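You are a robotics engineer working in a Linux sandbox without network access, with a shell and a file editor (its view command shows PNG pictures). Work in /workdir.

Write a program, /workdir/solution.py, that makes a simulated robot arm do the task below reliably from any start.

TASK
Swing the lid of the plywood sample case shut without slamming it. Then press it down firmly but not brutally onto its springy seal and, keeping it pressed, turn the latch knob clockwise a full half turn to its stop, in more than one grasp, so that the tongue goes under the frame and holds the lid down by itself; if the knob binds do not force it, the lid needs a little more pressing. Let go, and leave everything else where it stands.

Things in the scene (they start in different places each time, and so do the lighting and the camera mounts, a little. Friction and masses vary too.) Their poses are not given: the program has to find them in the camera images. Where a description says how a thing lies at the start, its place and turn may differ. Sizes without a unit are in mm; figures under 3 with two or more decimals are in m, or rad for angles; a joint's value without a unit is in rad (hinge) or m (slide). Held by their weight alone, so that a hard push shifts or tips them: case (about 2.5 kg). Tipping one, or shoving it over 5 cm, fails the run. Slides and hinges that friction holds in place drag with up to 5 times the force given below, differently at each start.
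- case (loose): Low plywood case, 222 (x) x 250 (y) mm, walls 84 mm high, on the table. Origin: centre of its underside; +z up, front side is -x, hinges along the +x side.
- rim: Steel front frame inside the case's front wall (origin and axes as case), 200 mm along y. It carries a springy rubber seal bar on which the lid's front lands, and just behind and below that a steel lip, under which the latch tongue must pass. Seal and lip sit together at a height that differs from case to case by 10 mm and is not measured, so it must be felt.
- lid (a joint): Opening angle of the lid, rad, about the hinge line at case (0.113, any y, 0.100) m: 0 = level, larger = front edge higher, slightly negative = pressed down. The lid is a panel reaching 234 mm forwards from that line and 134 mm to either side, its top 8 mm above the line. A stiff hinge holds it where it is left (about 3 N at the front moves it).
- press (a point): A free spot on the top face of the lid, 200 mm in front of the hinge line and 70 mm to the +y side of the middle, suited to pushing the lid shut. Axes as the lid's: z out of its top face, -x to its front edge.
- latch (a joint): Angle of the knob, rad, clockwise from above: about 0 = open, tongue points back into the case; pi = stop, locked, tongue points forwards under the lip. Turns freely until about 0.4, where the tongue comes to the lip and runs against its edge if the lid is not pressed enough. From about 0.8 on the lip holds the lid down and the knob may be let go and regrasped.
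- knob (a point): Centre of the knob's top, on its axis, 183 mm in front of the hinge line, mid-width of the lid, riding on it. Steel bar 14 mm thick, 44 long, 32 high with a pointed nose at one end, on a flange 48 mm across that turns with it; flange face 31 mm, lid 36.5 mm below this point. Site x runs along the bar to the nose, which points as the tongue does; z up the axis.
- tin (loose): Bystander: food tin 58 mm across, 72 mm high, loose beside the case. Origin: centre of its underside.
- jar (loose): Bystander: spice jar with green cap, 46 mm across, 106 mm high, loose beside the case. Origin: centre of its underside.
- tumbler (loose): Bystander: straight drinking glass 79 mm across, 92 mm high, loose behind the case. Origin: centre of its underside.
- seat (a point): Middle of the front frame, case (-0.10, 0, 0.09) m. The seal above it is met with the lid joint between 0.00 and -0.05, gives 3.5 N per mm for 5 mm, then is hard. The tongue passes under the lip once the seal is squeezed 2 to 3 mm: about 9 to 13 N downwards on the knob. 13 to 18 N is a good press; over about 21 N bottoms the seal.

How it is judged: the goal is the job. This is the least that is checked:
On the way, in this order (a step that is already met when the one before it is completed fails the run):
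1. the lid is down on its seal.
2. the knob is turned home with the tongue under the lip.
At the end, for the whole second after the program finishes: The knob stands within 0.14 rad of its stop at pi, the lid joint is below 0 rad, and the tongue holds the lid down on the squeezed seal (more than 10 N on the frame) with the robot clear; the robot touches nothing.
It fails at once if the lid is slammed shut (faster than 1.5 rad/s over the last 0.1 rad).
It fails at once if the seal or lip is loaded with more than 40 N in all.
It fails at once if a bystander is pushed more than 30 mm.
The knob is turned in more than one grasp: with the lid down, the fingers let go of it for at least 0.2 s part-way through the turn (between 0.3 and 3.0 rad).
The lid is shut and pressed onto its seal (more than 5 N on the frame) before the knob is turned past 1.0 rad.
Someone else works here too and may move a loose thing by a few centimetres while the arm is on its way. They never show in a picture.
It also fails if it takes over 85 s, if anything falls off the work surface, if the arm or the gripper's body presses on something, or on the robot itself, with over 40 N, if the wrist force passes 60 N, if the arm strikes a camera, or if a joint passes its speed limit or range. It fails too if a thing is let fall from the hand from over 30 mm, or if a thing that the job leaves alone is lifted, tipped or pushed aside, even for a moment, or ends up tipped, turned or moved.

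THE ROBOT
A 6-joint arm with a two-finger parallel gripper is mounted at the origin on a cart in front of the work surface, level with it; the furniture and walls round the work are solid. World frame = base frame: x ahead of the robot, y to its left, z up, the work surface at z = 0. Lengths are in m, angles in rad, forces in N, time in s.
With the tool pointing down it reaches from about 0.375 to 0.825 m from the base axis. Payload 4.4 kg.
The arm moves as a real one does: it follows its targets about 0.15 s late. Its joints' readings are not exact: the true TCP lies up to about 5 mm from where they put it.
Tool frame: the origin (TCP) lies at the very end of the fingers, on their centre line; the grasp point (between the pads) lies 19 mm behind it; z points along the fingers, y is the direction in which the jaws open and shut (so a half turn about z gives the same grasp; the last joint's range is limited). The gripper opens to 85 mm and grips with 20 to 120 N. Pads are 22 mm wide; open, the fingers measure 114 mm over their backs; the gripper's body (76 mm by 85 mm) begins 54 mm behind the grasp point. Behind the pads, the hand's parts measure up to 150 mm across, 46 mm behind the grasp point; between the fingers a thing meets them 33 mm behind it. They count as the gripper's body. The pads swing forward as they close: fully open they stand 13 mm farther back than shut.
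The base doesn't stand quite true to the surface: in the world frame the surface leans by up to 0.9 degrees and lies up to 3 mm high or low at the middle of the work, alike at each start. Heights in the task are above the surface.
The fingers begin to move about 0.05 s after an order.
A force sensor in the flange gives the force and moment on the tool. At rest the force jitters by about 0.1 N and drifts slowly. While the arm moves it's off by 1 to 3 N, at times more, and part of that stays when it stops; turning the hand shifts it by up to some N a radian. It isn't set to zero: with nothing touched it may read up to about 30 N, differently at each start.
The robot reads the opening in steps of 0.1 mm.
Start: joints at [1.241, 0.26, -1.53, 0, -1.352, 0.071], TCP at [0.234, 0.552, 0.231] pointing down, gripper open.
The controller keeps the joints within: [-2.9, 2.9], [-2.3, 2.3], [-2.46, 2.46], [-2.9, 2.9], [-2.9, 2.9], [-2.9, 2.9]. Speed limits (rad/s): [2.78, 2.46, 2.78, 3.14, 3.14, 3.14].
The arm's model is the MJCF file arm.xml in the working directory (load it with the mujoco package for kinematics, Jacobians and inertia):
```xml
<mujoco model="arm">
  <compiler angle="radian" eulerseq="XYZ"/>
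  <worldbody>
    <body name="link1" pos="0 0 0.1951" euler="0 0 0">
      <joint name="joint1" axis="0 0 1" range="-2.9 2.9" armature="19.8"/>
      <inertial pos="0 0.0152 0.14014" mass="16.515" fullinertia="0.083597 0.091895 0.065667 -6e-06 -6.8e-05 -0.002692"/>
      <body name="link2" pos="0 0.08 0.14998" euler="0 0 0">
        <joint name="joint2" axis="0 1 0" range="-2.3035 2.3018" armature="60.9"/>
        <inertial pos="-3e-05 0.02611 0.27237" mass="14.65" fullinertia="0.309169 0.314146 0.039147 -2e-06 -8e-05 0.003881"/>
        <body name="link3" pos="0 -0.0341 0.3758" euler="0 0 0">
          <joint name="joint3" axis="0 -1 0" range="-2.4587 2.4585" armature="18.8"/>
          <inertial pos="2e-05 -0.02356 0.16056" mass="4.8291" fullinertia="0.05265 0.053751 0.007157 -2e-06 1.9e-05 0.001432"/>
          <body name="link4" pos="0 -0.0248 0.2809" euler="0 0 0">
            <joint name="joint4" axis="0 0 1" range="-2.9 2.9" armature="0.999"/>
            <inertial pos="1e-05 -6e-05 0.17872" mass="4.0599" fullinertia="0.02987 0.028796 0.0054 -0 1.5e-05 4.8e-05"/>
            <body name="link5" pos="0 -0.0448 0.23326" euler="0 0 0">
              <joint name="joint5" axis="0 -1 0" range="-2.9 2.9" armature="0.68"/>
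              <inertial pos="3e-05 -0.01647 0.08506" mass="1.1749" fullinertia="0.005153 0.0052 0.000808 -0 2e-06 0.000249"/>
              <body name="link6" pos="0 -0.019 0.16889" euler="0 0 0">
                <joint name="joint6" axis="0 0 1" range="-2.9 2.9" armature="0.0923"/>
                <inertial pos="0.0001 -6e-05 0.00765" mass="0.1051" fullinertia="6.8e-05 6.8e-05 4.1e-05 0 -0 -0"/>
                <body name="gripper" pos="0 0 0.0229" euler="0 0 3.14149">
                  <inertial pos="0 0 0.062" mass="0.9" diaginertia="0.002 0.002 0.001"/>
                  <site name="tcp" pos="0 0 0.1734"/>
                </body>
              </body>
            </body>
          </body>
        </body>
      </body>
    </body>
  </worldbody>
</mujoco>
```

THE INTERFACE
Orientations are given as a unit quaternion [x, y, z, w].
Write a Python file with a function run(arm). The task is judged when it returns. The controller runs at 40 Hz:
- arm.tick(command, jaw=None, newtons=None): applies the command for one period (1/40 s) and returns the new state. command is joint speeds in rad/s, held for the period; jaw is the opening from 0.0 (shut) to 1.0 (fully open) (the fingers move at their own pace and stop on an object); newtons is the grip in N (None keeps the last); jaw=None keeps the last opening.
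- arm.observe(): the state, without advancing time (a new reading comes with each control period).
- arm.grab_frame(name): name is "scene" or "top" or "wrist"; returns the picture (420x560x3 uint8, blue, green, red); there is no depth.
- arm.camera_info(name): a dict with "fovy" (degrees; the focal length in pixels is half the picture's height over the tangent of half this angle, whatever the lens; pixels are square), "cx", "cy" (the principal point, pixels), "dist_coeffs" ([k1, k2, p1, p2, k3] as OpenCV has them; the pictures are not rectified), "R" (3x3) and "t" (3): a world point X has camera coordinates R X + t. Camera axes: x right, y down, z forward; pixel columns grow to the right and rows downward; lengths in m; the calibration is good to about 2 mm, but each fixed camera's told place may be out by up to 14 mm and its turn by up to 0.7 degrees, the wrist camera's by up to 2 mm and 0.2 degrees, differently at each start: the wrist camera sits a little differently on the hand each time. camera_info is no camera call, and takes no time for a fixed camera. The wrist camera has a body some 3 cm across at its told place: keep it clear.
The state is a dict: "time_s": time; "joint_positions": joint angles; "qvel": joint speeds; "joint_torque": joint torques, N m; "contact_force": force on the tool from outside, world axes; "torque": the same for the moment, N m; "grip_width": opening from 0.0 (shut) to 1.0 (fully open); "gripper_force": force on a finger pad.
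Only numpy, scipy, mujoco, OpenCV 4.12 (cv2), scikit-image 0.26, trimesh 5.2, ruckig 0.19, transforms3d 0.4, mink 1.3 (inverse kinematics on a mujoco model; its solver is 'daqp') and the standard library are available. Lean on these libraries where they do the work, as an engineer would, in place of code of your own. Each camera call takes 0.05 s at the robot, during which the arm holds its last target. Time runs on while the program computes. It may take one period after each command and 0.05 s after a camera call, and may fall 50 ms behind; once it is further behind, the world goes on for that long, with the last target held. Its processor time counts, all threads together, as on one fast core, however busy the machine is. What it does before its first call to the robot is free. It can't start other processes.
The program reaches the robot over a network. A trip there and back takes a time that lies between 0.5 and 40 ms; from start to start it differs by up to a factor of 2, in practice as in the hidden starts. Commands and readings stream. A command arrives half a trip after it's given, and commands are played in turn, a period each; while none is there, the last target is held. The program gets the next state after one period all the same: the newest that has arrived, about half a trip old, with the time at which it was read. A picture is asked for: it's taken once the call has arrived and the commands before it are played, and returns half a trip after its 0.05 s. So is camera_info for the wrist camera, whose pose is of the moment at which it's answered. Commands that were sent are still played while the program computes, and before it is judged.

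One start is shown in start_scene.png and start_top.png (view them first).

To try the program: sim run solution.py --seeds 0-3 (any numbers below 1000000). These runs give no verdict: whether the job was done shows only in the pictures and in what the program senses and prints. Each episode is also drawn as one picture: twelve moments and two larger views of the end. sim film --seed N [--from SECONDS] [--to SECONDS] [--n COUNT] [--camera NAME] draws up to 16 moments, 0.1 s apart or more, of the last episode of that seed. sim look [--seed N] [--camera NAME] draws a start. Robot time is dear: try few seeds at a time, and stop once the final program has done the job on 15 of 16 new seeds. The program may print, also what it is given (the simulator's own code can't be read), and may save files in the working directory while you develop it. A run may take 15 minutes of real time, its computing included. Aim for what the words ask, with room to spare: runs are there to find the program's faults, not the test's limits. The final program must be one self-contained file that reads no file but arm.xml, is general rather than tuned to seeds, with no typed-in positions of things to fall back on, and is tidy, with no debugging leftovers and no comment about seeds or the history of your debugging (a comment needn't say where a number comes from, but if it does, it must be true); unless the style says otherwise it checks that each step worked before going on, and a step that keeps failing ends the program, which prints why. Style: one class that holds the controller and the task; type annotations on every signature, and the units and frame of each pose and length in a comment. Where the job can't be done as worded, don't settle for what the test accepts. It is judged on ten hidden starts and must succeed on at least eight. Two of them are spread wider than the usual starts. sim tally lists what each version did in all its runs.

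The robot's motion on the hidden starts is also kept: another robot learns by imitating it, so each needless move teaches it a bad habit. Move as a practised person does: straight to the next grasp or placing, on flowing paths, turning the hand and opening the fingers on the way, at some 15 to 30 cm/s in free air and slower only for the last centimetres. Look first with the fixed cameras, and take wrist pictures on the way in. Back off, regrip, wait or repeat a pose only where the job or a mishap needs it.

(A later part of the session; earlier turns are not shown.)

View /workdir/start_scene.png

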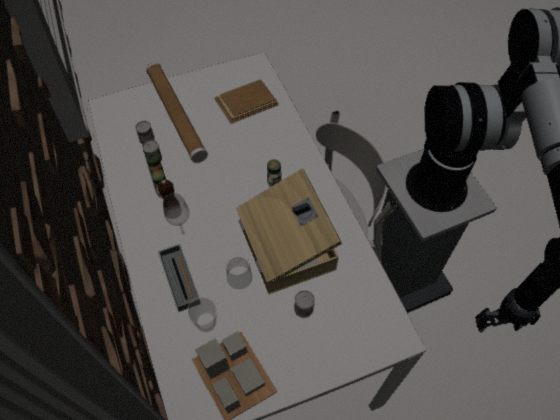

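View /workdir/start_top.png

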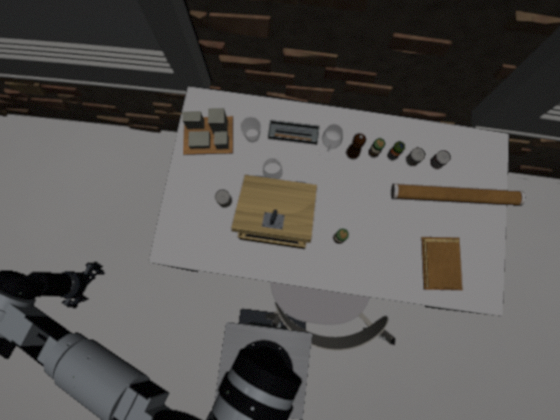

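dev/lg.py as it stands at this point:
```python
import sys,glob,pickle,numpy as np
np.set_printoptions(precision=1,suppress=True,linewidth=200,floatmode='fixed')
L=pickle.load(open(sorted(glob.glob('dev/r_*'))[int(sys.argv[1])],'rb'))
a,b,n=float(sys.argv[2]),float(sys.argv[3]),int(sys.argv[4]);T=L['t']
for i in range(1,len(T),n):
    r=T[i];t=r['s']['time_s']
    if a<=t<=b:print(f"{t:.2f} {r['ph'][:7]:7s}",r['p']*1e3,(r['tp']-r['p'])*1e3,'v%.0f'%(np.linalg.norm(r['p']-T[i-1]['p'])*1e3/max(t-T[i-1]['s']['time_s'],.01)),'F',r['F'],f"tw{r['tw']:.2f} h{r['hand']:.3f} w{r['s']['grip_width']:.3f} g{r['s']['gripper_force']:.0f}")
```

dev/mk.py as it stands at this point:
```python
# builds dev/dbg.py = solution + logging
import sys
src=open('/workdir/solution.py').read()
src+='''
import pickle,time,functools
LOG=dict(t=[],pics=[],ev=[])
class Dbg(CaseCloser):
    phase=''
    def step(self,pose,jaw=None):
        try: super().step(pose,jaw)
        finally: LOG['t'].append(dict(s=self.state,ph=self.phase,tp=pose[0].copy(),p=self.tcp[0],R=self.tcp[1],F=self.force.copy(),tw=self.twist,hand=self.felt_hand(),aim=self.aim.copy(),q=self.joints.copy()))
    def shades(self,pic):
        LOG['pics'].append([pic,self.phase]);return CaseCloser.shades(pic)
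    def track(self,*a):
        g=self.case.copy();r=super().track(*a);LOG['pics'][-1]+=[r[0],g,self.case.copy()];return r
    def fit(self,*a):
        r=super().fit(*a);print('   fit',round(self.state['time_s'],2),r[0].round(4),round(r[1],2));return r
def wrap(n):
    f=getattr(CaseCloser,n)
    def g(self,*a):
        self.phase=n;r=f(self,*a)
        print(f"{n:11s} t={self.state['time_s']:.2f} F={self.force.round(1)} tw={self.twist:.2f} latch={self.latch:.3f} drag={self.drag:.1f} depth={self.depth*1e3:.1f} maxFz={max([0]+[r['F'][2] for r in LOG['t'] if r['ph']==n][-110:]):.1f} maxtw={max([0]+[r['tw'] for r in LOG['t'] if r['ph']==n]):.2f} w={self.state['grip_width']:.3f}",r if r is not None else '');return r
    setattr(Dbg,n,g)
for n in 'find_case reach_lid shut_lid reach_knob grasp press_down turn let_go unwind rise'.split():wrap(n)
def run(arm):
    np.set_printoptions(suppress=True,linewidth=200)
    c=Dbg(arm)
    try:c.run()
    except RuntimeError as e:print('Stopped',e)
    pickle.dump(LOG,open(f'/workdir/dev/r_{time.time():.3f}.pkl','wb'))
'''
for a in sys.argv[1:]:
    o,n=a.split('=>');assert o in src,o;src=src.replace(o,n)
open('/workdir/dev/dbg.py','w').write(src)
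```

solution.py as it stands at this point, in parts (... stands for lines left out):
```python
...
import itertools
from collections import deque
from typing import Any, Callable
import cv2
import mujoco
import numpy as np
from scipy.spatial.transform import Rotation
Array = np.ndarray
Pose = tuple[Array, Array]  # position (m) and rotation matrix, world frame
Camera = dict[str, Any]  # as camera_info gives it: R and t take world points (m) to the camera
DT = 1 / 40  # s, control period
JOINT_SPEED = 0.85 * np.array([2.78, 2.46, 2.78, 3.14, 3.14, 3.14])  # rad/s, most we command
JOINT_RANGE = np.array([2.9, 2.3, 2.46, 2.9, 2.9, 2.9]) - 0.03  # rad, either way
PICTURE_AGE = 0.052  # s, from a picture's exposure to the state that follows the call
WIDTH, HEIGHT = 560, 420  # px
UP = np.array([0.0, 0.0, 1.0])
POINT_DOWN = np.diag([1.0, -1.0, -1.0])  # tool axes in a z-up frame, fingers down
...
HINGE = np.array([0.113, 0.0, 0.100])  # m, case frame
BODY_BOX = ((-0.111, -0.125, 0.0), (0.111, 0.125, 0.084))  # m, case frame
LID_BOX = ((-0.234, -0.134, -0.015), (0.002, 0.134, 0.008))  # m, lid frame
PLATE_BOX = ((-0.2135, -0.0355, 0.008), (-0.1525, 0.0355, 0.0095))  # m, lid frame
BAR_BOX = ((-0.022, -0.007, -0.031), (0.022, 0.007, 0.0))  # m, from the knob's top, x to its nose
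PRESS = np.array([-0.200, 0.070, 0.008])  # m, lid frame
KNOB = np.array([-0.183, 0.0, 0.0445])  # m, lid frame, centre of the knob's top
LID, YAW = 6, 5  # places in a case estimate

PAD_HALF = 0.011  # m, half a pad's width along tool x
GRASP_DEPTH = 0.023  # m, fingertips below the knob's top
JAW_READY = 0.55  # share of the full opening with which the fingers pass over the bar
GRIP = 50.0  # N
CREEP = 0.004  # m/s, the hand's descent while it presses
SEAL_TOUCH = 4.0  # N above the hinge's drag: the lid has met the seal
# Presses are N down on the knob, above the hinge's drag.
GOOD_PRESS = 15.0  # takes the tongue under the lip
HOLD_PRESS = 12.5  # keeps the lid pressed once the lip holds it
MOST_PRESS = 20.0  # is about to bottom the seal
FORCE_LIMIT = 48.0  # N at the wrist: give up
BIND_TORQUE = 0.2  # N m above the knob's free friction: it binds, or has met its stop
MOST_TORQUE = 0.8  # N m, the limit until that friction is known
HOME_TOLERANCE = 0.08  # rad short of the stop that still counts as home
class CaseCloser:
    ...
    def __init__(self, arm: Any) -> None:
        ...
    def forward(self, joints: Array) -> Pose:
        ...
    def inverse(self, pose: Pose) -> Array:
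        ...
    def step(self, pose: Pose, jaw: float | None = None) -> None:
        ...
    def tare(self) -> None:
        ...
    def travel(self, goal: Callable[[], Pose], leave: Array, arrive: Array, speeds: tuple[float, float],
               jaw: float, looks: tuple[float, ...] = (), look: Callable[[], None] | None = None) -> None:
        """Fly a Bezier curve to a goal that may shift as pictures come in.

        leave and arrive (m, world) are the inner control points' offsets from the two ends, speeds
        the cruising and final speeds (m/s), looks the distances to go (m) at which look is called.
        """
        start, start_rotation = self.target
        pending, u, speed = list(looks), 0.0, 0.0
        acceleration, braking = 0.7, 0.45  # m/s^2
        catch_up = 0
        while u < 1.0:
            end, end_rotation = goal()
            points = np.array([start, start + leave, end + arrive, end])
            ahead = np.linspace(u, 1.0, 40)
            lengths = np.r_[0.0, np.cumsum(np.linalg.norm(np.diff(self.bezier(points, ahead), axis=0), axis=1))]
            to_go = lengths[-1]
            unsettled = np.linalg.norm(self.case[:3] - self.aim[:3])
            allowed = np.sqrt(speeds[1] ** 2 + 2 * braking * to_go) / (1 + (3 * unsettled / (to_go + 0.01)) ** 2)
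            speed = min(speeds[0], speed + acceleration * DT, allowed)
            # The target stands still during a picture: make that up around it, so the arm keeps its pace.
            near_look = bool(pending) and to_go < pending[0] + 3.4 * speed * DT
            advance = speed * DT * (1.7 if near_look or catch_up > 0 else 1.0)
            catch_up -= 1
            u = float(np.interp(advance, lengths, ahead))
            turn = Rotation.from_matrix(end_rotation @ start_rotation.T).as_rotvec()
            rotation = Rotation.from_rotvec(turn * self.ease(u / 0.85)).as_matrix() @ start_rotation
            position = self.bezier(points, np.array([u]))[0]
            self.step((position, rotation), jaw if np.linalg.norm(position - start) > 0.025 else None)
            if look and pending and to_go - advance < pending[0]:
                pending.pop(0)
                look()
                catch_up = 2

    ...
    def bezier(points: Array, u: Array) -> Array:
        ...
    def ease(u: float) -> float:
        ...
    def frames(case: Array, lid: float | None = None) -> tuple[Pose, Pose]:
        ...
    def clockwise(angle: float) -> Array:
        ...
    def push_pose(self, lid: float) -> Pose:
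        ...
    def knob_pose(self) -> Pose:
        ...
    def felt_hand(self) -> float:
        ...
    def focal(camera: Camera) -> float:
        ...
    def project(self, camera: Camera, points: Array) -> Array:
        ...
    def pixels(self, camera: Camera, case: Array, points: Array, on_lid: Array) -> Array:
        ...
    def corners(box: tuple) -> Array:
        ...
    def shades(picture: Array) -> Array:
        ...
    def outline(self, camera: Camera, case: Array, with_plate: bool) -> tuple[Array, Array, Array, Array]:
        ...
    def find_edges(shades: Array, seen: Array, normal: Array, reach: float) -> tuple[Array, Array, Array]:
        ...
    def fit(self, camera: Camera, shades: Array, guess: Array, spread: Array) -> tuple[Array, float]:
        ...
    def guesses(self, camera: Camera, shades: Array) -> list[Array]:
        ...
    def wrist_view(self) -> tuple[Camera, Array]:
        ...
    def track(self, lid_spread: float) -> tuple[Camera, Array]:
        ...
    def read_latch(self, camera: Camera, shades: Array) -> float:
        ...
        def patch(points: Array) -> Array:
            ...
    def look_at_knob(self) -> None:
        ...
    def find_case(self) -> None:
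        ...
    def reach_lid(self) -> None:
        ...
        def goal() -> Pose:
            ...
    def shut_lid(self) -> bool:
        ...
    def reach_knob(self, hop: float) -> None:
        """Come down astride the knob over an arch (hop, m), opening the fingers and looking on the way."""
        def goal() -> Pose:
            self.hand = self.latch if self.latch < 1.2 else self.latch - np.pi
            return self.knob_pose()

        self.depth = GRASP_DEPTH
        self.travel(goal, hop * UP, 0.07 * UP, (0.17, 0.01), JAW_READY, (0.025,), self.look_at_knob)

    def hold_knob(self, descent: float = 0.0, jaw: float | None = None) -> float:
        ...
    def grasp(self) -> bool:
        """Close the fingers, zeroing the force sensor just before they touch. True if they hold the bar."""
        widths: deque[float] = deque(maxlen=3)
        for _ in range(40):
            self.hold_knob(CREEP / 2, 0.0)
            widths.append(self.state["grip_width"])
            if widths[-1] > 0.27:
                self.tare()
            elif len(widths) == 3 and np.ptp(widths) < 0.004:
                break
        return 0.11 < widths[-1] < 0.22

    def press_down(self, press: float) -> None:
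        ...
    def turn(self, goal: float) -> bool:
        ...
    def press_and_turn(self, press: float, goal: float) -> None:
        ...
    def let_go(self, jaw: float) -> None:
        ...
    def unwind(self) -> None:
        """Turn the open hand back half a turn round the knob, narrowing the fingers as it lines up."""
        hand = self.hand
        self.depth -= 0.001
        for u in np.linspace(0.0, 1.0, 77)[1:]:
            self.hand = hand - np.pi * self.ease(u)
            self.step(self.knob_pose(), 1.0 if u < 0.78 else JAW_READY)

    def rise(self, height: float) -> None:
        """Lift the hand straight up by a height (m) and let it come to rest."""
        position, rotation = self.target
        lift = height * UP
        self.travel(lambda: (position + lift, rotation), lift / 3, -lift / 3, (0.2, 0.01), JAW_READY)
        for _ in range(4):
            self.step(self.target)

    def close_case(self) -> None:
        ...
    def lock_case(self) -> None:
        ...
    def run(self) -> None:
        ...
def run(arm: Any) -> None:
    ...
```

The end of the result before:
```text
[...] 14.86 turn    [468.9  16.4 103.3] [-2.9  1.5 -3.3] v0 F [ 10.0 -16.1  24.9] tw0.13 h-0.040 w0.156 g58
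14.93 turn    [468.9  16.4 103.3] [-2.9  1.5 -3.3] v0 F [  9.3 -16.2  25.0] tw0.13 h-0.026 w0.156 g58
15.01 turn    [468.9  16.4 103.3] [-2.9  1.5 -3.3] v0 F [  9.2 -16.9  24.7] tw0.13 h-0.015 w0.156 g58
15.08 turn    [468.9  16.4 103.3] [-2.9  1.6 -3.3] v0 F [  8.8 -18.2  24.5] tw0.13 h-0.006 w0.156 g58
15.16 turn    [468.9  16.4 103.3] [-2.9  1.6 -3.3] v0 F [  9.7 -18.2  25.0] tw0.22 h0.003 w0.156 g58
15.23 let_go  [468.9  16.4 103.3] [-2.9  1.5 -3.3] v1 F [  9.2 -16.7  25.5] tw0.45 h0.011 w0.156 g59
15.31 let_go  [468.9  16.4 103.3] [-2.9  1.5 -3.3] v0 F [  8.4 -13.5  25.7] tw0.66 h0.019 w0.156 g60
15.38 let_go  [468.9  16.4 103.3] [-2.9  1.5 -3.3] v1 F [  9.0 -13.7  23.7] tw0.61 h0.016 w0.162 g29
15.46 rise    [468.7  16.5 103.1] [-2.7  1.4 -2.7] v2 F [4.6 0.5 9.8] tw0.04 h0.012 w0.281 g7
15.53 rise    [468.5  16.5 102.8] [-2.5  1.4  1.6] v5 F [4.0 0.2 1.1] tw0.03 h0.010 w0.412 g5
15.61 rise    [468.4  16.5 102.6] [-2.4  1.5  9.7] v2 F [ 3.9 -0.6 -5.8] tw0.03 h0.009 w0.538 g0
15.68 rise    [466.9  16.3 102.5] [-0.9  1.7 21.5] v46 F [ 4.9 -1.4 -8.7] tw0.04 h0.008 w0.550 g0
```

```bash
cd /workdir; cat > dev/ed.py <<'E'
s=open('solution.py').read()
def rep(a,b):
    global s
    assert s.count(a)==1,a
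    s=s.replace(a,b)
rep("GRASP_DEPTH = 0.023","GRASP_DEPTH = 0.021")
rep('''            allowed = np.sqrt(speeds[1] ** 2 + 2 * braking * to_go) / (1 + (3 * unsettled / (to_go + 0.01)) ** 2)
''','''            allowed = min(np.sqrt(speeds[1] ** 2 + 2 * braking * to_go), speeds[1] + 4.0 * to_go)
            allowed /= 1 + (3 * unsettled / (to_go + 0.01)) ** 2
''')
rep("(0.17, 0.01)","(0.16, 0.009)")
rep("self.hold_knob(CREEP / 2, 0.0)","self.hold_knob(CREEP, 0.0)")
rep('''        """Turn the open hand back half a turn round the knob, narrowing the fingers as it lines up."""
        hand = self.hand
        self.depth -= 0.001
''','''        """Turn the open hand back half a turn round the knob, narrowing the fingers as it lines up.

        The hand lifts a little and comes down again: joints that start from rest jerk in the press.
        """
        hand, depth = self.hand, self.depth
''')
rep('''            self.hand = hand - np.pi * self.ease(u)
''','''            self.hand = hand - np.pi * self.ease(u)
            lift = u * (1 - u) * (0.075 * (1 - u) + 0.012)
            self.depth = depth + (GRASP_DEPTH - depth) * self.ease(3 * u) - lift
''')
rep("0.12 ** 2","0.1 ** 2")
rep("(0.2, 0.01), JAW_READY)","(0.2, 0.03), JAW_READY)")
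open('solution.py','w').write(s)
E
python dev/ed.py; python dev/mk.py; sim run dev/dbg.py --seeds 3;python dev/lg.py -1 5 15.7 3 | awk '$2!="turn" || NR%3==0'
```

```text
seed 3: ran (16.32 s, 0.28 s of it while the program computed)
  peaks (forces smoothed over 0.04 s; joint_speed as a share of its limit): {'wrist_N': 27.38, 'joint_speed': 0.78}
  printed:
       fit 0.0 [ 0.5392 -0.0068 -0.0007  0.0002 -0.0005 -0.2189  0.3681] 0.99
       fit 0.0 [ 0.5444 -0.0007 -0.0011  0.0014 -0.002  -0.2093  0.351 ] 1.0
    find_case   t=0.00 F=[0. 0. 0.] tw=0.00 latch=0.000 drag=0.0 depth=21.0 maxFz=0.0 maxtw=0.00 w=1.000 
       fit 1.93 [ 0.5353  0.0031 -0.002   0.0086 -0.0034 -0.2249  0.3905] 0.99
       fit 2.39 [ 0.5352  0.0057 -0.0023  0.0149 -0.0033 -0.2199  0.3897] 0.93
    reach_lid   t=2.78 F=[ 3.5  1.8 -0.3] tw=0.02 latch=0.000 drag=0.0 depth=21.0 maxFz=0.5 maxtw=0.03 w=0.000 
    shut_lid    t=4.78 F=[ 1.1 -4.6  9. ] tw=-0.02 latch=0.000 drag=4.0 depth=21.0 maxFz=9.0 maxtw=0.02 w=0.000 True
       fit 5.61 [ 0.5358  0.0034 -0.0038  0.0113 -0.0054 -0.225  -0.0371] 0.83
    reach_knob  t=6.23 F=[-0.2  0.2  0.7] tw=0.00 latch=0.054 drag=4.0 depth=21.0 maxFz=15.6 maxtw=0.01 w=0.550 
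    grasp       t=6.63 F=[-2.2  1.7 13.5] tw=-0.05 latch=0.054 drag=4.0 depth=22.6 maxFz=13.5 maxtw=0.00 w=0.153 True
    press_down  t=6.93 F=[-8.6  2.  18.3] tw=-0.06 latch=0.054 drag=4.0 depth=23.8 maxFz=18.3 maxtw=0.00 w=0.153 
    turn        t=8.98 F=[-9.   1.2 20.6] tw=0.14 latch=1.573 drag=4.0 depth=23.8 maxFz=22.7 maxtw=0.14 w=0.153 True
    let_go      t=9.21 F=[-1.6  0.5  5.2] tw=-0.01 latch=1.573 drag=4.0 depth=23.8 maxFz=21.1 maxtw=0.14 w=0.237 
    unwind      t=11.11 F=[ 1.8 -3.9 -0.1] tw=-0.03 latch=1.573 drag=4.0 depth=21.0 maxFz=0.3 maxtw=0.03 w=0.550 
    grasp       t=11.51 F=[-1.  -3.5 14.8] tw=-0.10 latch=1.573 drag=4.0 depth=22.6 maxFz=14.8 maxtw=0.00 w=0.152 True
    press_down  t=11.53 F=[-1.2 -3.4 15.4] tw=-0.10 latch=1.573 drag=4.0 depth=22.7 maxFz=18.3 maxtw=0.00 w=0.152 
    turn        t=13.53 F=[ 2.1 13.  14.3] tw=0.35 latch=3.151 drag=4.0 depth=22.7 maxFz=22.7 maxtw=0.35 w=0.152 False
    let_go      t=13.76 F=[3.6 5.  3. ] tw=0.18 latch=3.151 drag=4.0 depth=22.7 maxFz=21.1 maxtw=0.62 w=0.236 
    rise        t=14.63 F=[ 3.4  1.6 -0. ] tw=0.02 latch=3.151 drag=4.0 depth=22.7 maxFz=0.9 maxtw=0.03 w=0.550 
       fit 14.63 [ 0.5366  0.0035 -0.0026  0.0094 -0.0067 -0.2236 -0.0396] 0.9
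    Latched: the knob is seen at 3.12 rad, the lid at -0.040 rad.
seed 3 drawn, picture: /workdir/pics/film_20_3.png
1 run
5.01 reach_k [476.5  89.6  99.7] [-1.3 -2.3 18.2] v0 F [-0.1 -4.2 15.5] tw-0.02 h-0.000 w0.000 g8
5.08 reach_k [475.1  89.3 100.4] [-0.4 -5.5 29.0] v46 F [ 2.1 -1.0  6.0] tw-0.00 h-0.000 w-0.000 g1
5.16 reach_k [469.6  87.8 104.2] [ 4.4 -9.3 35.9] v106 F [ 0.2  0.2 -1.3] tw0.01 h-0.000 w0.041 g0
5.23 reach_k [466.9  86.2 113.5] [  6.0 -15.1  36.0] v155 F [-1.0  0.4 -1.6] tw0.01 h-0.004 w0.170 g0
5.31 reach_k [468.8  82.9 128.0] [  2.8 -21.3  28.7] v218 F [ 0.1  0.4 -1.1] tw0.01 h-0.004 w0.301 g0
5.38 reach_k [472.1  77.2 143.7] [ -2.2 -26.9  16.5] v226 F [0.3 0.8 0.1] tw-0.00 h-0.003 w0.433 g0
5.46 reach_k [474.5  68.4 156.8] [ -6.2 -29.7   1.8] v211 F [-0.1  1.1  0.7] tw0.00 h-0.002 w0.545 g0
5.53 reach_k [477.5  57.3 166.6] [-10.6 -28.0 -15.2] v191 F [-0.4  0.9  0.3] tw0.00 h-0.001 w0.550 g0
5.61 reach_k [476.9  45.2 169.1] [-11.0 -23.3 -32.9] v171 F [1.2 0.6 1.3] tw0.00 h0.001 w0.550 g0
5.78 reach_k [467.0  23.1 145.5] [ -1.2  -3.3 -18.5] v204 F [ 0.2 -0.5  0.4] tw0.00 h0.003 w0.550 g0
5.86 reach_k [463.2  20.4 135.7] [  2.7  -1.5 -13.6] v116 F [-1.1 -0.3 -0.5] tw0.01 h0.019 w0.550 g0
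5.93 reach_k [464.6  19.7 128.7] [  1.3  -1.2 -10.0] v89 F [-0.8  1.0 -0.3] tw-0.00 h0.037 w0.550 g0
6.01 reach_k [465.4  19.0 123.0] [ 0.5 -0.7 -6.7] v72 F [0.1 0.7 0.3] tw0.00 h0.047 w0.550 g0
6.08 reach_k [465.2  18.4 118.7] [ 0.7 -0.2 -4.1] v50 F [-0.3  0.9  0.1] tw0.01 h0.051 w0.550 g0
6.16 reach_k [465.1  18.0 116.3] [ 0.8  0.1 -2.9] v25 F [-0.2  0.7  0.3] tw0.01 h0.053 w0.550 g0
6.23 reach_k [465.5  17.8 115.1] [ 0.4  0.3 -2.5] v14 F [-0.2  0.2  0.7] tw0.00 h0.054 w0.550 g0
6.31 grasp   [466.2  17.8 114.7] [-0.3  0.3 -2.4] v11 F [ 0.3 -0.0  0.2] tw-0.00 h0.054 w0.550 g0
6.38 grasp   [466.9  17.8 114.5] [-0.9  0.2 -2.6] v7 F [ 0.1  0.3 -0.5] tw0.00 h0.054 w0.466 g0
6.46 grasp   [467.1  17.8 114.2] [-1.1  0.3 -2.5] v6 F [-0.1  0.1  0.1] tw-0.00 h0.054 w0.336 g0
6.53 grasp   [467.0  17.8 113.5] [-1.0  0.3 -2.1] v10 F [-0.4  0.2  0.5] tw-0.00 h0.055 w0.205 g0
6.61 grasp   [466.9  17.6 113.0] [-0.9  0.5 -1.9] v6 F [-1.8 -0.5 12.4] tw-0.07 h0.055 w0.153 g52
6.68 press_d [466.9  17.6 112.6] [-0.9  0.5 -1.9] v4 F [-3.3  2.3 15.0] tw-0.05 h0.055 w0.153 g53
6.76 press_d [466.9  17.6 112.5] [-0.9  0.5 -2.0] v2 F [-4.7  2.2 16.4] tw-0.06 h0.055 w0.153 g53
6.83 press_d [466.9  17.6 112.3] [-0.9  0.5 -2.2] v2 F [-6.6  2.1 17.4] tw-0.06 h0.055 w0.153 g53
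6.91 press_d [466.9  17.6 112.2] [-0.9  0.5 -2.3] v2 F [-8.1  2.0 17.9] tw-0.06 h0.055 w0.153 g53
7.06 turn    [467.0  17.6 111.8] [-0.9  0.5 -2.1] v3 F [-10.8   1.6  20.0] tw-0.06 h0.055 w0.153 g53
7.28 turn    [466.9  17.6 111.6] [-0.9  0.5 -1.8] v0 F [-11.2  -0.1  20.9] tw0.11 h0.153 w0.153 g53
7.51 turn    [466.9  17.5 111.6] [-0.9  0.6 -1.8] v0 F [-12.5  -3.4  20.6] tw0.12 h0.333 w0.153 g53
7.73 turn    [466.8  17.5 111.3] [-0.7  0.6 -1.5] v2 F [-7.5 -3.8 22.2] tw0.11 h0.417 w0.153 g53
7.96 turn    [466.7  17.4 111.3] [-0.7  0.7 -1.5] v0 F [-8.9 -0.3 21.5] tw0.11 h0.485 w0.153 g53
8.18 turn    [466.7  17.4 111.2] [-0.7  0.7 -1.5] v0 F [-10.2  -2.2  21.1] tw0.12 h0.579 w0.153 g53
8.41 turn    [466.7  17.3 111.2] [-0.6  0.7 -1.5] v1 F [-12.5  -4.1  22.6] tw0.14 h0.819 w0.153 g53
8.63 turn    [466.7  17.4 111.2] [-0.6  0.7 -1.5] v1 F [-10.9  -1.3  21.2] tw0.14 h1.145 w0.153 g53
8.86 turn    [466.6  17.4 111.2] [-0.6  0.7 -1.5] v0 F [-12.2   0.0  21.6] tw0.14 h1.409 w0.153 g53
9.01 let_go  [466.7  17.4 111.2] [-0.6  0.7 -1.5] v0 F [-9.3  1.1 20.7] tw0.14 h1.516 w0.153 g52
9.08 let_go  [466.7  17.4 111.2] [-0.6  0.7 -1.5] v0 F [-11.0   2.3  20.9] tw0.13 h1.547 w0.153 g53
9.16 let_go  [466.6  17.4 111.2] [-0.6  0.7 -1.5] v1 F [-11.4   0.3  19.3] tw0.07 h1.563 w0.160 g29
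9.23 unwind  [467.2  17.5 111.0] [-1.2  0.6 -0.1] v5 F [3.5 1.9 0.1] tw0.02 h1.569 w0.280 g0
9.31 unwind  [466.9  17.4 110.6] [-1.0  0.7  3.5] v7 F [3.1 2.1 0.2] tw0.02 h1.572 w0.411 g0
9.38 unwind  [466.8  17.4 110.5] [-1.1  0.7  6.5] v0 F [ 3.1  2.3 -0.1] tw0.01 h1.571 w0.542 g0
9.46 unwind  [466.7  17.4 110.5] [-1.1  0.7  9.0] v3 F [ 3.4  2.4 -0.1] tw0.02 h1.550 w0.672 g0
9.53 unwind  [464.8  17.1 110.8] [ 0.7  0.9 10.9] v29 F [4.1 1.9 0.2] tw0.03 h1.509 w0.799 g0
9.61 unwind  [463.4  16.9 112.0] [ 2.0  1.1 11.5] v25 F [ 3.4  1.8 -0.2] tw0.02 h1.444 w0.917 g0
9.68 unwind  [462.5  16.8 113.8] [ 2.9  1.3 11.1] v26 F [ 3.2  2.4 -0.3] tw0.03 h1.358 w0.998 g0
9.76 unwind  [461.8  16.7 115.5] [ 3.5  1.3 10.3] v24 F [ 2.7  1.9 -0.2] tw0.02 h1.252 w1.000 g0
9.83 unwind  [461.3  16.6 116.9] [4.0 1.4 9.4] v18 F [ 2.3  2.5 -1.0] tw0.02 h1.128 w1.000 g0
9.91 unwind  [460.9  16.6 117.8] [4.4 1.5 8.5] v11 F [ 2.2  1.8 -0.3] tw0.01 h0.988 w1.000 g0
9.98 unwind  [460.6  16.5 118.3] [4.7 1.5 7.9] v5 F [ 1.2  1.5 -0.7] tw0.02 h0.835 w1.000 g0
10.06 unwind  [460.4  16.5 118.4] [4.9 1.5 7.4] v2 F [ 0.9  2.1 -1.5] tw0.01 h0.671 w1.000 g0
10.13 unwind  [460.4  16.5 118.4] [4.9 1.5 6.8] v0 F [ 0.6  1.4 -0.9] tw0.01 h0.499 w1.000 g0
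10.21 unwind  [460.4  16.5 118.4] [5.0 1.5 6.0] v0 F [ 0.6  0.8 -1.1] tw0.01 h0.320 w1.000 g0
10.28 unwind  [460.4  16.5 118.4] [5.0 1.5 5.1] v0 F [ 0.3 -0.9 -0.5] tw-0.00 h0.137 w1.000 g0
10.36 unwind  [460.4  16.5 118.4] [5.0 1.5 4.1] v0 F [-0.7 -1.1 -1.0] tw-0.00 h-0.047 w1.000 g0
10.43 unwind  [460.4  16.5 118.4] [5.1 1.5 3.0] v0 F [-0.8 -0.7 -1.5] tw-0.00 h-0.231 w1.000 g0
10.51 unwind  [460.4  16.5 118.4] [5.1 1.5 1.9] v0 F [-0.9 -1.5 -0.7] tw-0.01 h-0.412 w1.000 g0
10.58 unwind  [460.4  16.5 118.4] [5.2 1.5 0.7] v0 F [ 0.4 -1.4 -1.0] tw-0.01 h-0.587 w1.000 g0
10.66 unwind  [461.4  16.7 118.3] [ 4.3  1.4 -0.3] v15 F [ 0.3 -2.9 -1.2] tw-0.02 h-0.755 w1.000 g0
10.73 unwind  [462.1  16.8 117.7] [ 3.7  1.3 -0.9] v11 F [ 1.0 -3.2 -1.3] tw-0.03 h-0.913 w1.000 g0
10.81 unwind  [462.6  16.8 116.9] [ 3.2  1.3 -1.2] v14 F [ 0.2 -3.1 -1.2] tw-0.02 h-1.059 w0.960 g0
10.88 unwind  [463.0  16.9 116.0] [ 2.8  1.2 -1.2] v14 F [ 0.9 -3.2 -0.4] tw-0.02 h-1.191 w0.844 g0
10.96 unwind  [463.4  16.9 115.1] [ 2.5  1.1 -1.2] v13 F [ 1.2 -3.9 -0.1] tw-0.03 h-1.305 w0.720 g0
11.03 unwind  [463.8  17.0 114.3] [ 2.1  1.1 -1.2] v11 F [ 1.9 -4.3 -0.6] tw-0.03 h-1.400 w0.590 g0
11.11 unwind  [464.2  17.1 113.6] [ 1.7  1.0 -1.1] v10 F [ 1.8 -3.9 -0.1] tw-0.03 h-1.474 w0.550 g0
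11.18 grasp   [464.6  17.1 113.1] [ 1.4  1.0 -0.9] v8 F [-0.0  0.0  0.1] tw0.00 h-1.524 w0.550 g0
11.26 grasp   [464.8  17.1 112.7] [ 1.1  0.9 -0.7] v6 F [-0.3 -0.5 -0.3] tw0.00 h-1.549 w0.466 g0
11.33 grasp   [465.2  17.2 112.4] [ 0.8  0.9 -0.7] v6 F [-0.0 -0.2 -0.6] tw0.00 h-1.561 w0.336 g0
11.41 grasp   [465.4  17.2 112.1] [ 0.5  0.9 -0.8] v4 F [-0.2  0.1  0.2] tw0.00 h-1.565 w0.205 g0
11.48 grasp   [466.1  17.3 112.1] [-0.1  0.8 -1.0] v1 F [ 4.8 -4.3 11.8] tw-0.09 h-1.566 w0.152 g53
11.56 turn    [466.1  17.3 112.1] [-0.1  0.8 -1.2] v0 F [-1.0 -3.4 15.9] tw-0.10 h-1.567 w0.152 g53
11.78 turn    [466.1  17.3 111.8] [-0.1  0.8 -0.9] v1 F [-3.3 -3.4 17.8] tw0.10 h-1.541 w0.152 g53
12.01 turn    [466.0  17.3 111.7] [ 0.0  0.8 -0.8] v1 F [-7.8  1.0 18.8] tw0.12 h-1.324 w0.152 g54
12.23 turn    [465.9  17.3 111.7] [ 0.1  0.7 -0.8] v1 F [-11.1   6.5  19.2] tw0.13 h-0.996 w0.152 g54
12.46 turn    [466.0  17.4 111.7] [ 0.0  0.7 -0.8] v0 F [-8.3 10.9 17.2] tw0.15 h-0.659 w0.152 g53
12.68 turn    [466.0  17.4 111.7] [-0.0  0.7 -0.8] v1 F [-4.0 12.3 16.4] tw0.15 h-0.340 w0.152 g53
12.91 turn    [466.0  17.4 111.7] [-0.0  0.7 -0.9] v1 F [-0.4 13.4 14.5] tw0.15 h-0.123 w0.152 g53
13.13 turn    [466.1  17.4 111.7] [-0.1  0.7 -0.9] v0 F [ 0.5 14.0 14.7] tw0.15 h-0.035 w0.152 g53
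13.36 turn    [466.1  17.4 111.7] [-0.1  0.7 -0.9] v0 F [ 1.3 12.4 13.9] tw0.15 h-0.007 w0.152 g53
13.58 let_go  [466.1  17.4 111.7] [-0.1  0.7 -0.9] v0 F [ 2.0 13.2 13.7] tw0.47 h0.014 w0.152 g53
13.66 let_go  [466.1  17.4 111.7] [-0.1  0.7 -0.9] v0 F [ 2.5 13.3 13.7] tw0.61 h0.018 w0.152 g53
13.73 let_go  [466.0  17.3 111.6] [ 0.0  0.8 -0.8] v6 F [3.2 8.9 7.5] tw0.38 h0.016 w0.193 g0
13.81 rise    [465.9  17.3 111.5] [0.1 0.8 0.6] v2 F [3.6 1.5 0.8] tw0.03 h0.013 w0.322 g0
13.88 rise    [465.8  17.3 111.3] [0.2 0.8 6.1] v3 F [4.1 1.7 0.7] tw0.03 h0.011 w0.453 g0
13.96 rise    [465.8  17.3 111.3] [ 0.2  0.8 15.3] v0 F [3.9 2.0 0.7] tw0.03 h0.011 w0.547 g0
14.03 rise    [464.8  17.1 111.5] [ 1.2  1.0 28.2] v38 F [4.2 2.1 0.3] tw0.03 h0.010 w0.550 g0
14.11 rise    [460.1  16.5 115.1] [ 5.9  1.6 39.5] v92 F [ 3.1  2.0 -0.8] tw0.03 h0.010 w0.550 g0
14.18 rise    [459.5  16.4 125.6] [ 6.5  1.7 40.8] v171 F [ 3.2  1.9 -0.9] tw0.03 h0.010 w0.550 g0
14.26 rise    [461.8  16.6 141.1] [ 4.2  1.4 34.0] v220 F [ 3.6  1.4 -1.0] tw0.02 h0.010 w0.550 g0
14.33 rise    [464.6  17.0 157.0] [ 1.4  1.1 24.3] v207 F [4.8 1.6 0.3] tw0.02 h0.010 w0.550 g0
14.41 rise    [466.4  17.2 169.9] [-0.4  0.9 16.1] v155 F [4.4 1.3 0.9] tw0.02 h0.010 w0.550 g0
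14.48 rise    [466.9  17.5 178.9] [-0.9  0.6 10.5] v103 F [4.0 2.4 0.5] tw0.03 h0.010 w0.550 g0
14.56 rise    [466.8  17.7 184.4] [-0.8  0.4  6.5] v61 F [3.6 1.8 0.4] tw0.02 h0.009 w0.550 g0
14.63 rise    [466.3  17.7 187.5] [-0.4  0.4  3.4] v34 F [ 3.4  1.6 -0.0] tw0.02 h0.009 w0.550 g0
```

```bash
cd /workdir; cat >> dev/mk.py <<'E'
E
python - <<'E'
s=open('/workdir/dev/mk.py').read()
s=s.replace("def wrap(n):","""    def hold_knob(self,*a):
        r=super().hold_knob(*a);self.nets.append(r);return r
    nets=[]
def wrap(n):""").replace("self.phase=n;r=f(self,*a)","self.phase=n;self.nets=[];i0=len(LOG['t']);r=f(self,*a);TT=LOG['t'][i0:];N=self.nets or [0]\n        if n in('find_case','reach_lid','unwind'):return r")
a=s.index(" maxFz=");b=s.index(" w={self.state")
s=s[:a]+" net={min(N):.0f}..{max(N):.0f} maxF={max(np.linalg.norm(x['F']) for x in TT):.0f} maxtw={max(x['tw'] for x in TT):.2f}"+s[b:]
open('/workdir/dev/mk.py','w').write(s)
E
python dev/mk.py; sim run dev/dbg.py --seeds 4-7 | grep -v drawn
```

```text
seed 4: ran (16.57 s)
  peaks (forces smoothed over 0.04 s; joint_speed as a share of its limit): {'wrist_N': 26.02, 'joint_speed': 0.78}
  printed:
       fit 0.0 [ 0.5897  0.0974 -0.001  -0.0005 -0.0003 -0.2262  0.5661] 0.96
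       fit 0.0 [ 0.5842  0.0841 -0.0013 -0.0005 -0.0007 -0.1956  0.5833] 0.85
       fit 1.79 [ 0.624   0.086  -0.0015 -0.0015 -0.0006 -0.207   0.5142] 0.53
       fit 1.79 [ 0.624   0.0861 -0.0011 -0.0005 -0.0006 -0.2074  0.5747] 0.47
       fit 1.79 [ 0.5959  0.0917 -0.0026  0.0074 -0.0019 -0.2076  0.5877] 0.98
       fit 2.24 [ 0.5955  0.0944 -0.0027  0.0098 -0.0018 -0.2048  0.5926] 0.92
    shut_lid    t=5.02 F=[1.9 1.3 5.8] tw=0.02 latch=0.000 drag=1.6 depth=21.0 net=0..0 maxF=6 maxtw=0.02 w=-0.000 True
       fit 5.84 [ 0.5964  0.094  -0.0043  0.0087 -0.0046 -0.2056 -0.0447] 0.83
    reach_knob  t=6.44 F=[-0.6 -0.9  0.7] tw=0.01 latch=0.041 drag=1.6 depth=21.0 net=0..0 maxF=12 maxtw=0.02 w=0.550 
    grasp       t=6.82 F=[-0.3  1.7  6.7] tw=-0.27 latch=0.041 drag=1.6 depth=22.5 net=-2..5 maxF=9 maxtw=0.01 w=0.153 True
    press_down  t=7.34 F=[-6.8 -1.1 15.6] tw=-0.28 latch=0.041 drag=1.6 depth=24.6 net=6..13 maxF=17 maxtw=-0.27 w=0.153 
    turn        t=9.39 F=[-20.1  -7.1  14.9] tw=0.45 latch=1.572 drag=1.6 depth=24.6 net=10..16 maxF=27 maxtw=0.45 w=0.153 True
    let_go      t=9.59 F=[-12.9  -6.9   4.8] tw=0.23 latch=1.572 drag=1.6 depth=24.6 net=11..11 maxF=28 maxtw=0.45 w=0.223 
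    grasp       t=11.87 F=[ 0.9 -5.5 17. ] tw=0.14 latch=1.572 drag=1.6 depth=22.5 net=-4..16 maxF=18 maxtw=0.14 w=0.152 True
    press_down  t=11.89 F=[ 0.5 -5.6 17.1] tw=0.12 latch=1.572 drag=1.6 depth=22.6 net=16..16 maxF=18 maxtw=0.12 w=0.152 
    turn        t=14.12 F=[-13.7   6.7  14.8] tw=0.55 latch=3.173 drag=1.6 depth=22.6 net=10..18 maxF=28 maxtw=0.55 w=0.152 False
    let_go      t=14.32 F=[-10.3  -1.9   4.7] tw=0.25 latch=3.173 drag=1.6 depth=22.6 net=11..11 maxF=21 maxtw=0.75 w=0.222 
    rise        t=15.19 F=[-8.5 -5.7 -0.6] tw=0.02 latch=3.173 drag=1.6 depth=22.6 net=0..0 maxF=11 maxtw=0.03 w=0.550 
       fit 15.19 [ 0.5981  0.0943 -0.0041  0.0082 -0.0074 -0.2164 -0.0543] 0.9
    Latched: the knob is seen at 3.11 rad, the lid at -0.054 rad.
seed 5: ran (16.67 s)
  peaks (forces smoothed over 0.04 s; joint_speed as a share of its limit): {'wrist_N': 26.1, 'joint_speed': 0.78}
  printed:
       fit 0.0 [ 0.6046 -0.0112 -0.001   0.     -0.0001  0.0834  0.3229] 0.94
       fit 0.0 [ 0.6029 -0.0256 -0.0014  0.0008  0.0005  0.0954  0.3583] 0.93
       fit 2.05 [ 0.6002 -0.0127 -0.0024  0.0068 -0.0015  0.0806  0.3704] 0.99
       fit 2.48 [ 0.6003 -0.0101 -0.0024  0.0125 -0.0015  0.0819  0.3685] 0.94
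    shut_lid    t=4.84 F=[-1.4  0.1 10.1] tw=-0.01 latch=0.000 drag=4.3 depth=21.0 net=0..0 maxF=10 maxtw=0.02 w=0.000 True
       fit 5.67 [ 0.602  -0.0108 -0.0031  0.0088 -0.0042  0.0813 -0.0351] 0.83
    reach_knob  t=6.28 F=[-0.2  0.4 -0.3] tw=-0.01 latch=0.044 drag=4.3 depth=21.0 net=0..0 maxF=18 maxtw=0.01 w=0.550 
    grasp       t=6.65 F=[-2.7  1.   9.6] tw=-0.14 latch=0.044 drag=4.3 depth=22.5 net=-5..5 maxF=10 maxtw=0.00 w=0.152 True
    press_down  t=7.38 F=[-10.6  -0.3  18.9] tw=-0.10 latch=0.044 drag=4.3 depth=25.4 net=5..13 maxF=22 maxtw=-0.09 w=0.152 
    turn        t=9.43 F=[  3.1 -10.3  14.2] tw=-0.46 latch=1.572 drag=4.3 depth=25.4 net=10..16 maxF=26 maxtw=0.20 w=0.152 True
    let_go      t=9.65 F=[13.9 -9.7  1.7] tw=-0.70 latch=1.572 drag=4.3 depth=25.4 net=10..10 maxF=18 maxtw=-0.47 w=0.250 
    grasp       t=11.93 F=[-6.8  0.2 15.8] tw=0.14 latch=1.572 drag=4.3 depth=22.5 net=-6..11 maxF=18 maxtw=0.26 w=0.152 True
    press_down  t=11.95 F=[-6.3  0.3 15.8] tw=0.11 latch=1.572 drag=4.3 depth=22.6 net=11..11 maxF=17 maxtw=0.11 w=0.152 
    turn        t=14.18 F=[11.9  0.5 14.9] tw=0.39 latch=3.173 drag=4.3 depth=22.6 net=12..14 maxF=23 maxtw=0.39 w=0.152 False
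    let_go      t=14.40 F=[15.  -9.3  2.2] tw=-0.18 latch=3.173 drag=4.3 depth=22.6 net=12..13 maxF=20 maxtw=0.56 w=0.250 
    rise        t=15.28 F=[ 15.1 -11.1   0.4] tw=-0.21 latch=3.173 drag=4.3 depth=22.6 net=0..0 maxF=20 maxtw=-0.20 w=0.550 
       fit 15.28 [ 0.6056 -0.0114 -0.0032  0.008  -0.0057  0.0711 -0.0407] 0.89
    Latched: the knob is seen at 3.10 rad, the lid at -0.041 rad.
seed 6: ran (13.05 s)
  peaks (forces smoothed over 0.04 s; joint_speed as a share of its limit): {'wrist_N': 44.11, 'joint_speed': 0.47}
  printed:
       fit 0.0 [ 0.5724  0.0012 -0.0012 -0.0001 -0.0003  0.0623  0.7174] 0.97
       fit 0.0 [ 0.5855  0.0032 -0.002   0.0003  0.0015  0.0579  0.7266] 0.86
       fit 2.05 [ 0.5686  0.0002 -0.0021  0.0096 -0.0049  0.0566  0.7445] 0.95
       fit 2.49 [ 0.5678  0.0032 -0.0019  0.0089 -0.005   0.0543  0.7497] 0.9
    shut_lid    t=5.53 F=[1.8 0.9 8. ] tw=-0.01 latch=0.000 drag=3.6 depth=21.0 net=0..0 maxF=8 maxtw=0.04 w=-0.000 True
       fit 6.36 [ 0.5703  0.0018 -0.0027  0.0081 -0.0076  0.0504 -0.0442] 0.85
    reach_knob  t=6.98 F=[-0.7  0.   0.6] tw=-0.00 latch=0.098 drag=3.6 depth=21.0 net=0..0 maxF=14 maxtw=0.03 w=0.550 
    grasp       t=7.38 F=[-1.4  6.3 13.7] tw=-0.04 latch=0.098 drag=3.6 depth=22.6 net=-4..10 maxF=15 maxtw=0.02 w=0.152 True
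    press_down  t=7.61 F=[-5.4  5.7 17.3] tw=-0.03 latch=0.098 drag=3.6 depth=23.5 net=11..13 maxF=19 maxtw=-0.03 w=0.152 
    turn        t=9.48 F=[-24.8  -5.   18. ] tw=0.33 latch=1.396 drag=3.6 depth=23.5 net=11..16 maxF=31 maxtw=0.33 w=0.152 False
    press_down  t=10.21 F=[-21.7  -3.   22.3] tw=0.06 latch=1.300 drag=3.6 depth=25.2 net=10..16 maxF=31 maxtw=0.10 w=0.152 
    turn        t=10.56 F=[-29.7  -3.4  36. ] tw=0.33 latch=1.393 drag=3.6 depth=25.2 net=16..29 maxF=47 maxtw=0.33 w=0.152 False
    Stopped: the hand met too much force.
    let_go      t=10.83 F=[-17.7  -3.2   8.2] tw=0.18 latch=1.377 drag=3.6 depth=25.2 net=29..30 maxF=51 maxtw=0.35 w=0.236 
    rise        t=11.71 F=[-10.6  -1.3  -0.7] tw=0.21 latch=1.377 drag=3.6 depth=25.2 net=0..0 maxF=12 maxtw=0.22 w=0.550 
seed 7: ran (15.27 s)
  peaks (forces smoothed over 0.04 s; joint_speed as a share of its limit): {'wrist_N': 23.14, 'joint_speed': 0.78}
  printed:
       fit 0.0 [ 0.5821  0.0819 -0.0004 -0.0013 -0.0009 -0.3687  0.4483] 0.97
       fit 0.0 [ 0.5643  0.092  -0.0016 -0.0017  0.0004 -0.3777  0.4778] 1.0
       fit 1.77 [ 0.5794  0.0815 -0.0021  0.0088 -0.0036 -0.3718  0.4701] 0.97
       fit 2.23 [ 0.5801  0.0843 -0.0039  0.0165 -0.0028 -0.377   0.4763] 0.91
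    shut_lid    t=3.93 F=[-3.3  0.4  7.4] tw=-0.00 latch=0.000 drag=2.0 depth=21.0 net=0..0 maxF=8 maxtw=0.02 w=-0.000 True
       fit 4.73 [ 0.5791  0.0829 -0.0042  0.0109 -0.0057 -0.3726 -0.0054] 0.84
    reach_knob  t=5.39 F=[ 1.4 -0.4 -0.1] tw=-0.00 latch=0.166 drag=2.0 depth=21.0 net=0..0 maxF=12 maxtw=0.01 w=0.550 
    grasp       t=5.77 F=[-0.4 -2.1 10. ] tw=-0.10 latch=0.166 drag=2.0 depth=22.5 net=-2..8 maxF=10 maxtw=0.00 w=0.153 True
    press_down  t=6.27 F=[-8.7  0.3 16.7] tw=-0.10 latch=0.166 drag=2.0 depth=24.5 net=8..13 maxF=19 maxtw=-0.10 w=0.153 
    turn        t=8.22 F=[ 6.1 -2.2 17.9] tw=0.18 latch=1.573 drag=2.0 depth=24.5 net=14..18 maxF=23 maxtw=0.19 w=0.153 True
    let_go      t=8.42 F=[ 8.5 -6.4  6.3] tw=0.12 latch=1.573 drag=2.0 depth=24.5 net=17..17 maxF=20 maxtw=0.20 w=0.223 
    grasp       t=10.69 F=[-2.3  0.6 12.9] tw=-0.11 latch=1.573 drag=2.0 depth=22.5 net=-3..11 maxF=13 maxtw=0.15 w=0.152 True
    press_down  t=10.72 F=[-2.5  0.1 13.1] tw=-0.11 latch=1.573 drag=2.0 depth=22.6 net=11..11 maxF=13 maxtw=-0.11 w=0.152 
    turn        t=12.82 F=[ 5.3 -0.8 15.5] tw=0.34 latch=3.161 drag=2.0 depth=22.6 net=11..15 maxF=17 maxtw=0.34 w=0.152 False
    let_go      t=13.02 F=[ 7.9 -6.5  5.3] tw=0.07 latch=3.161 drag=2.0 depth=22.6 net=14..14 maxF=17 maxtw=0.56 w=0.222 
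    rise        t=13.89 F=[ 8.7 -9.7 -0.5] tw=-0.16 latch=3.161 drag=2.0 depth=22.6 net=0..0 maxF=14 maxtw=-0.15 w=0.550 
       fit 13.89 [ 0.5795  0.0838 -0.0024  0.0078 -0.0086 -0.3735 -0.0128] 0.9
    Latched: the knob is seen at 3.10 rad, the lid at -0.013 rad.
4 run
```

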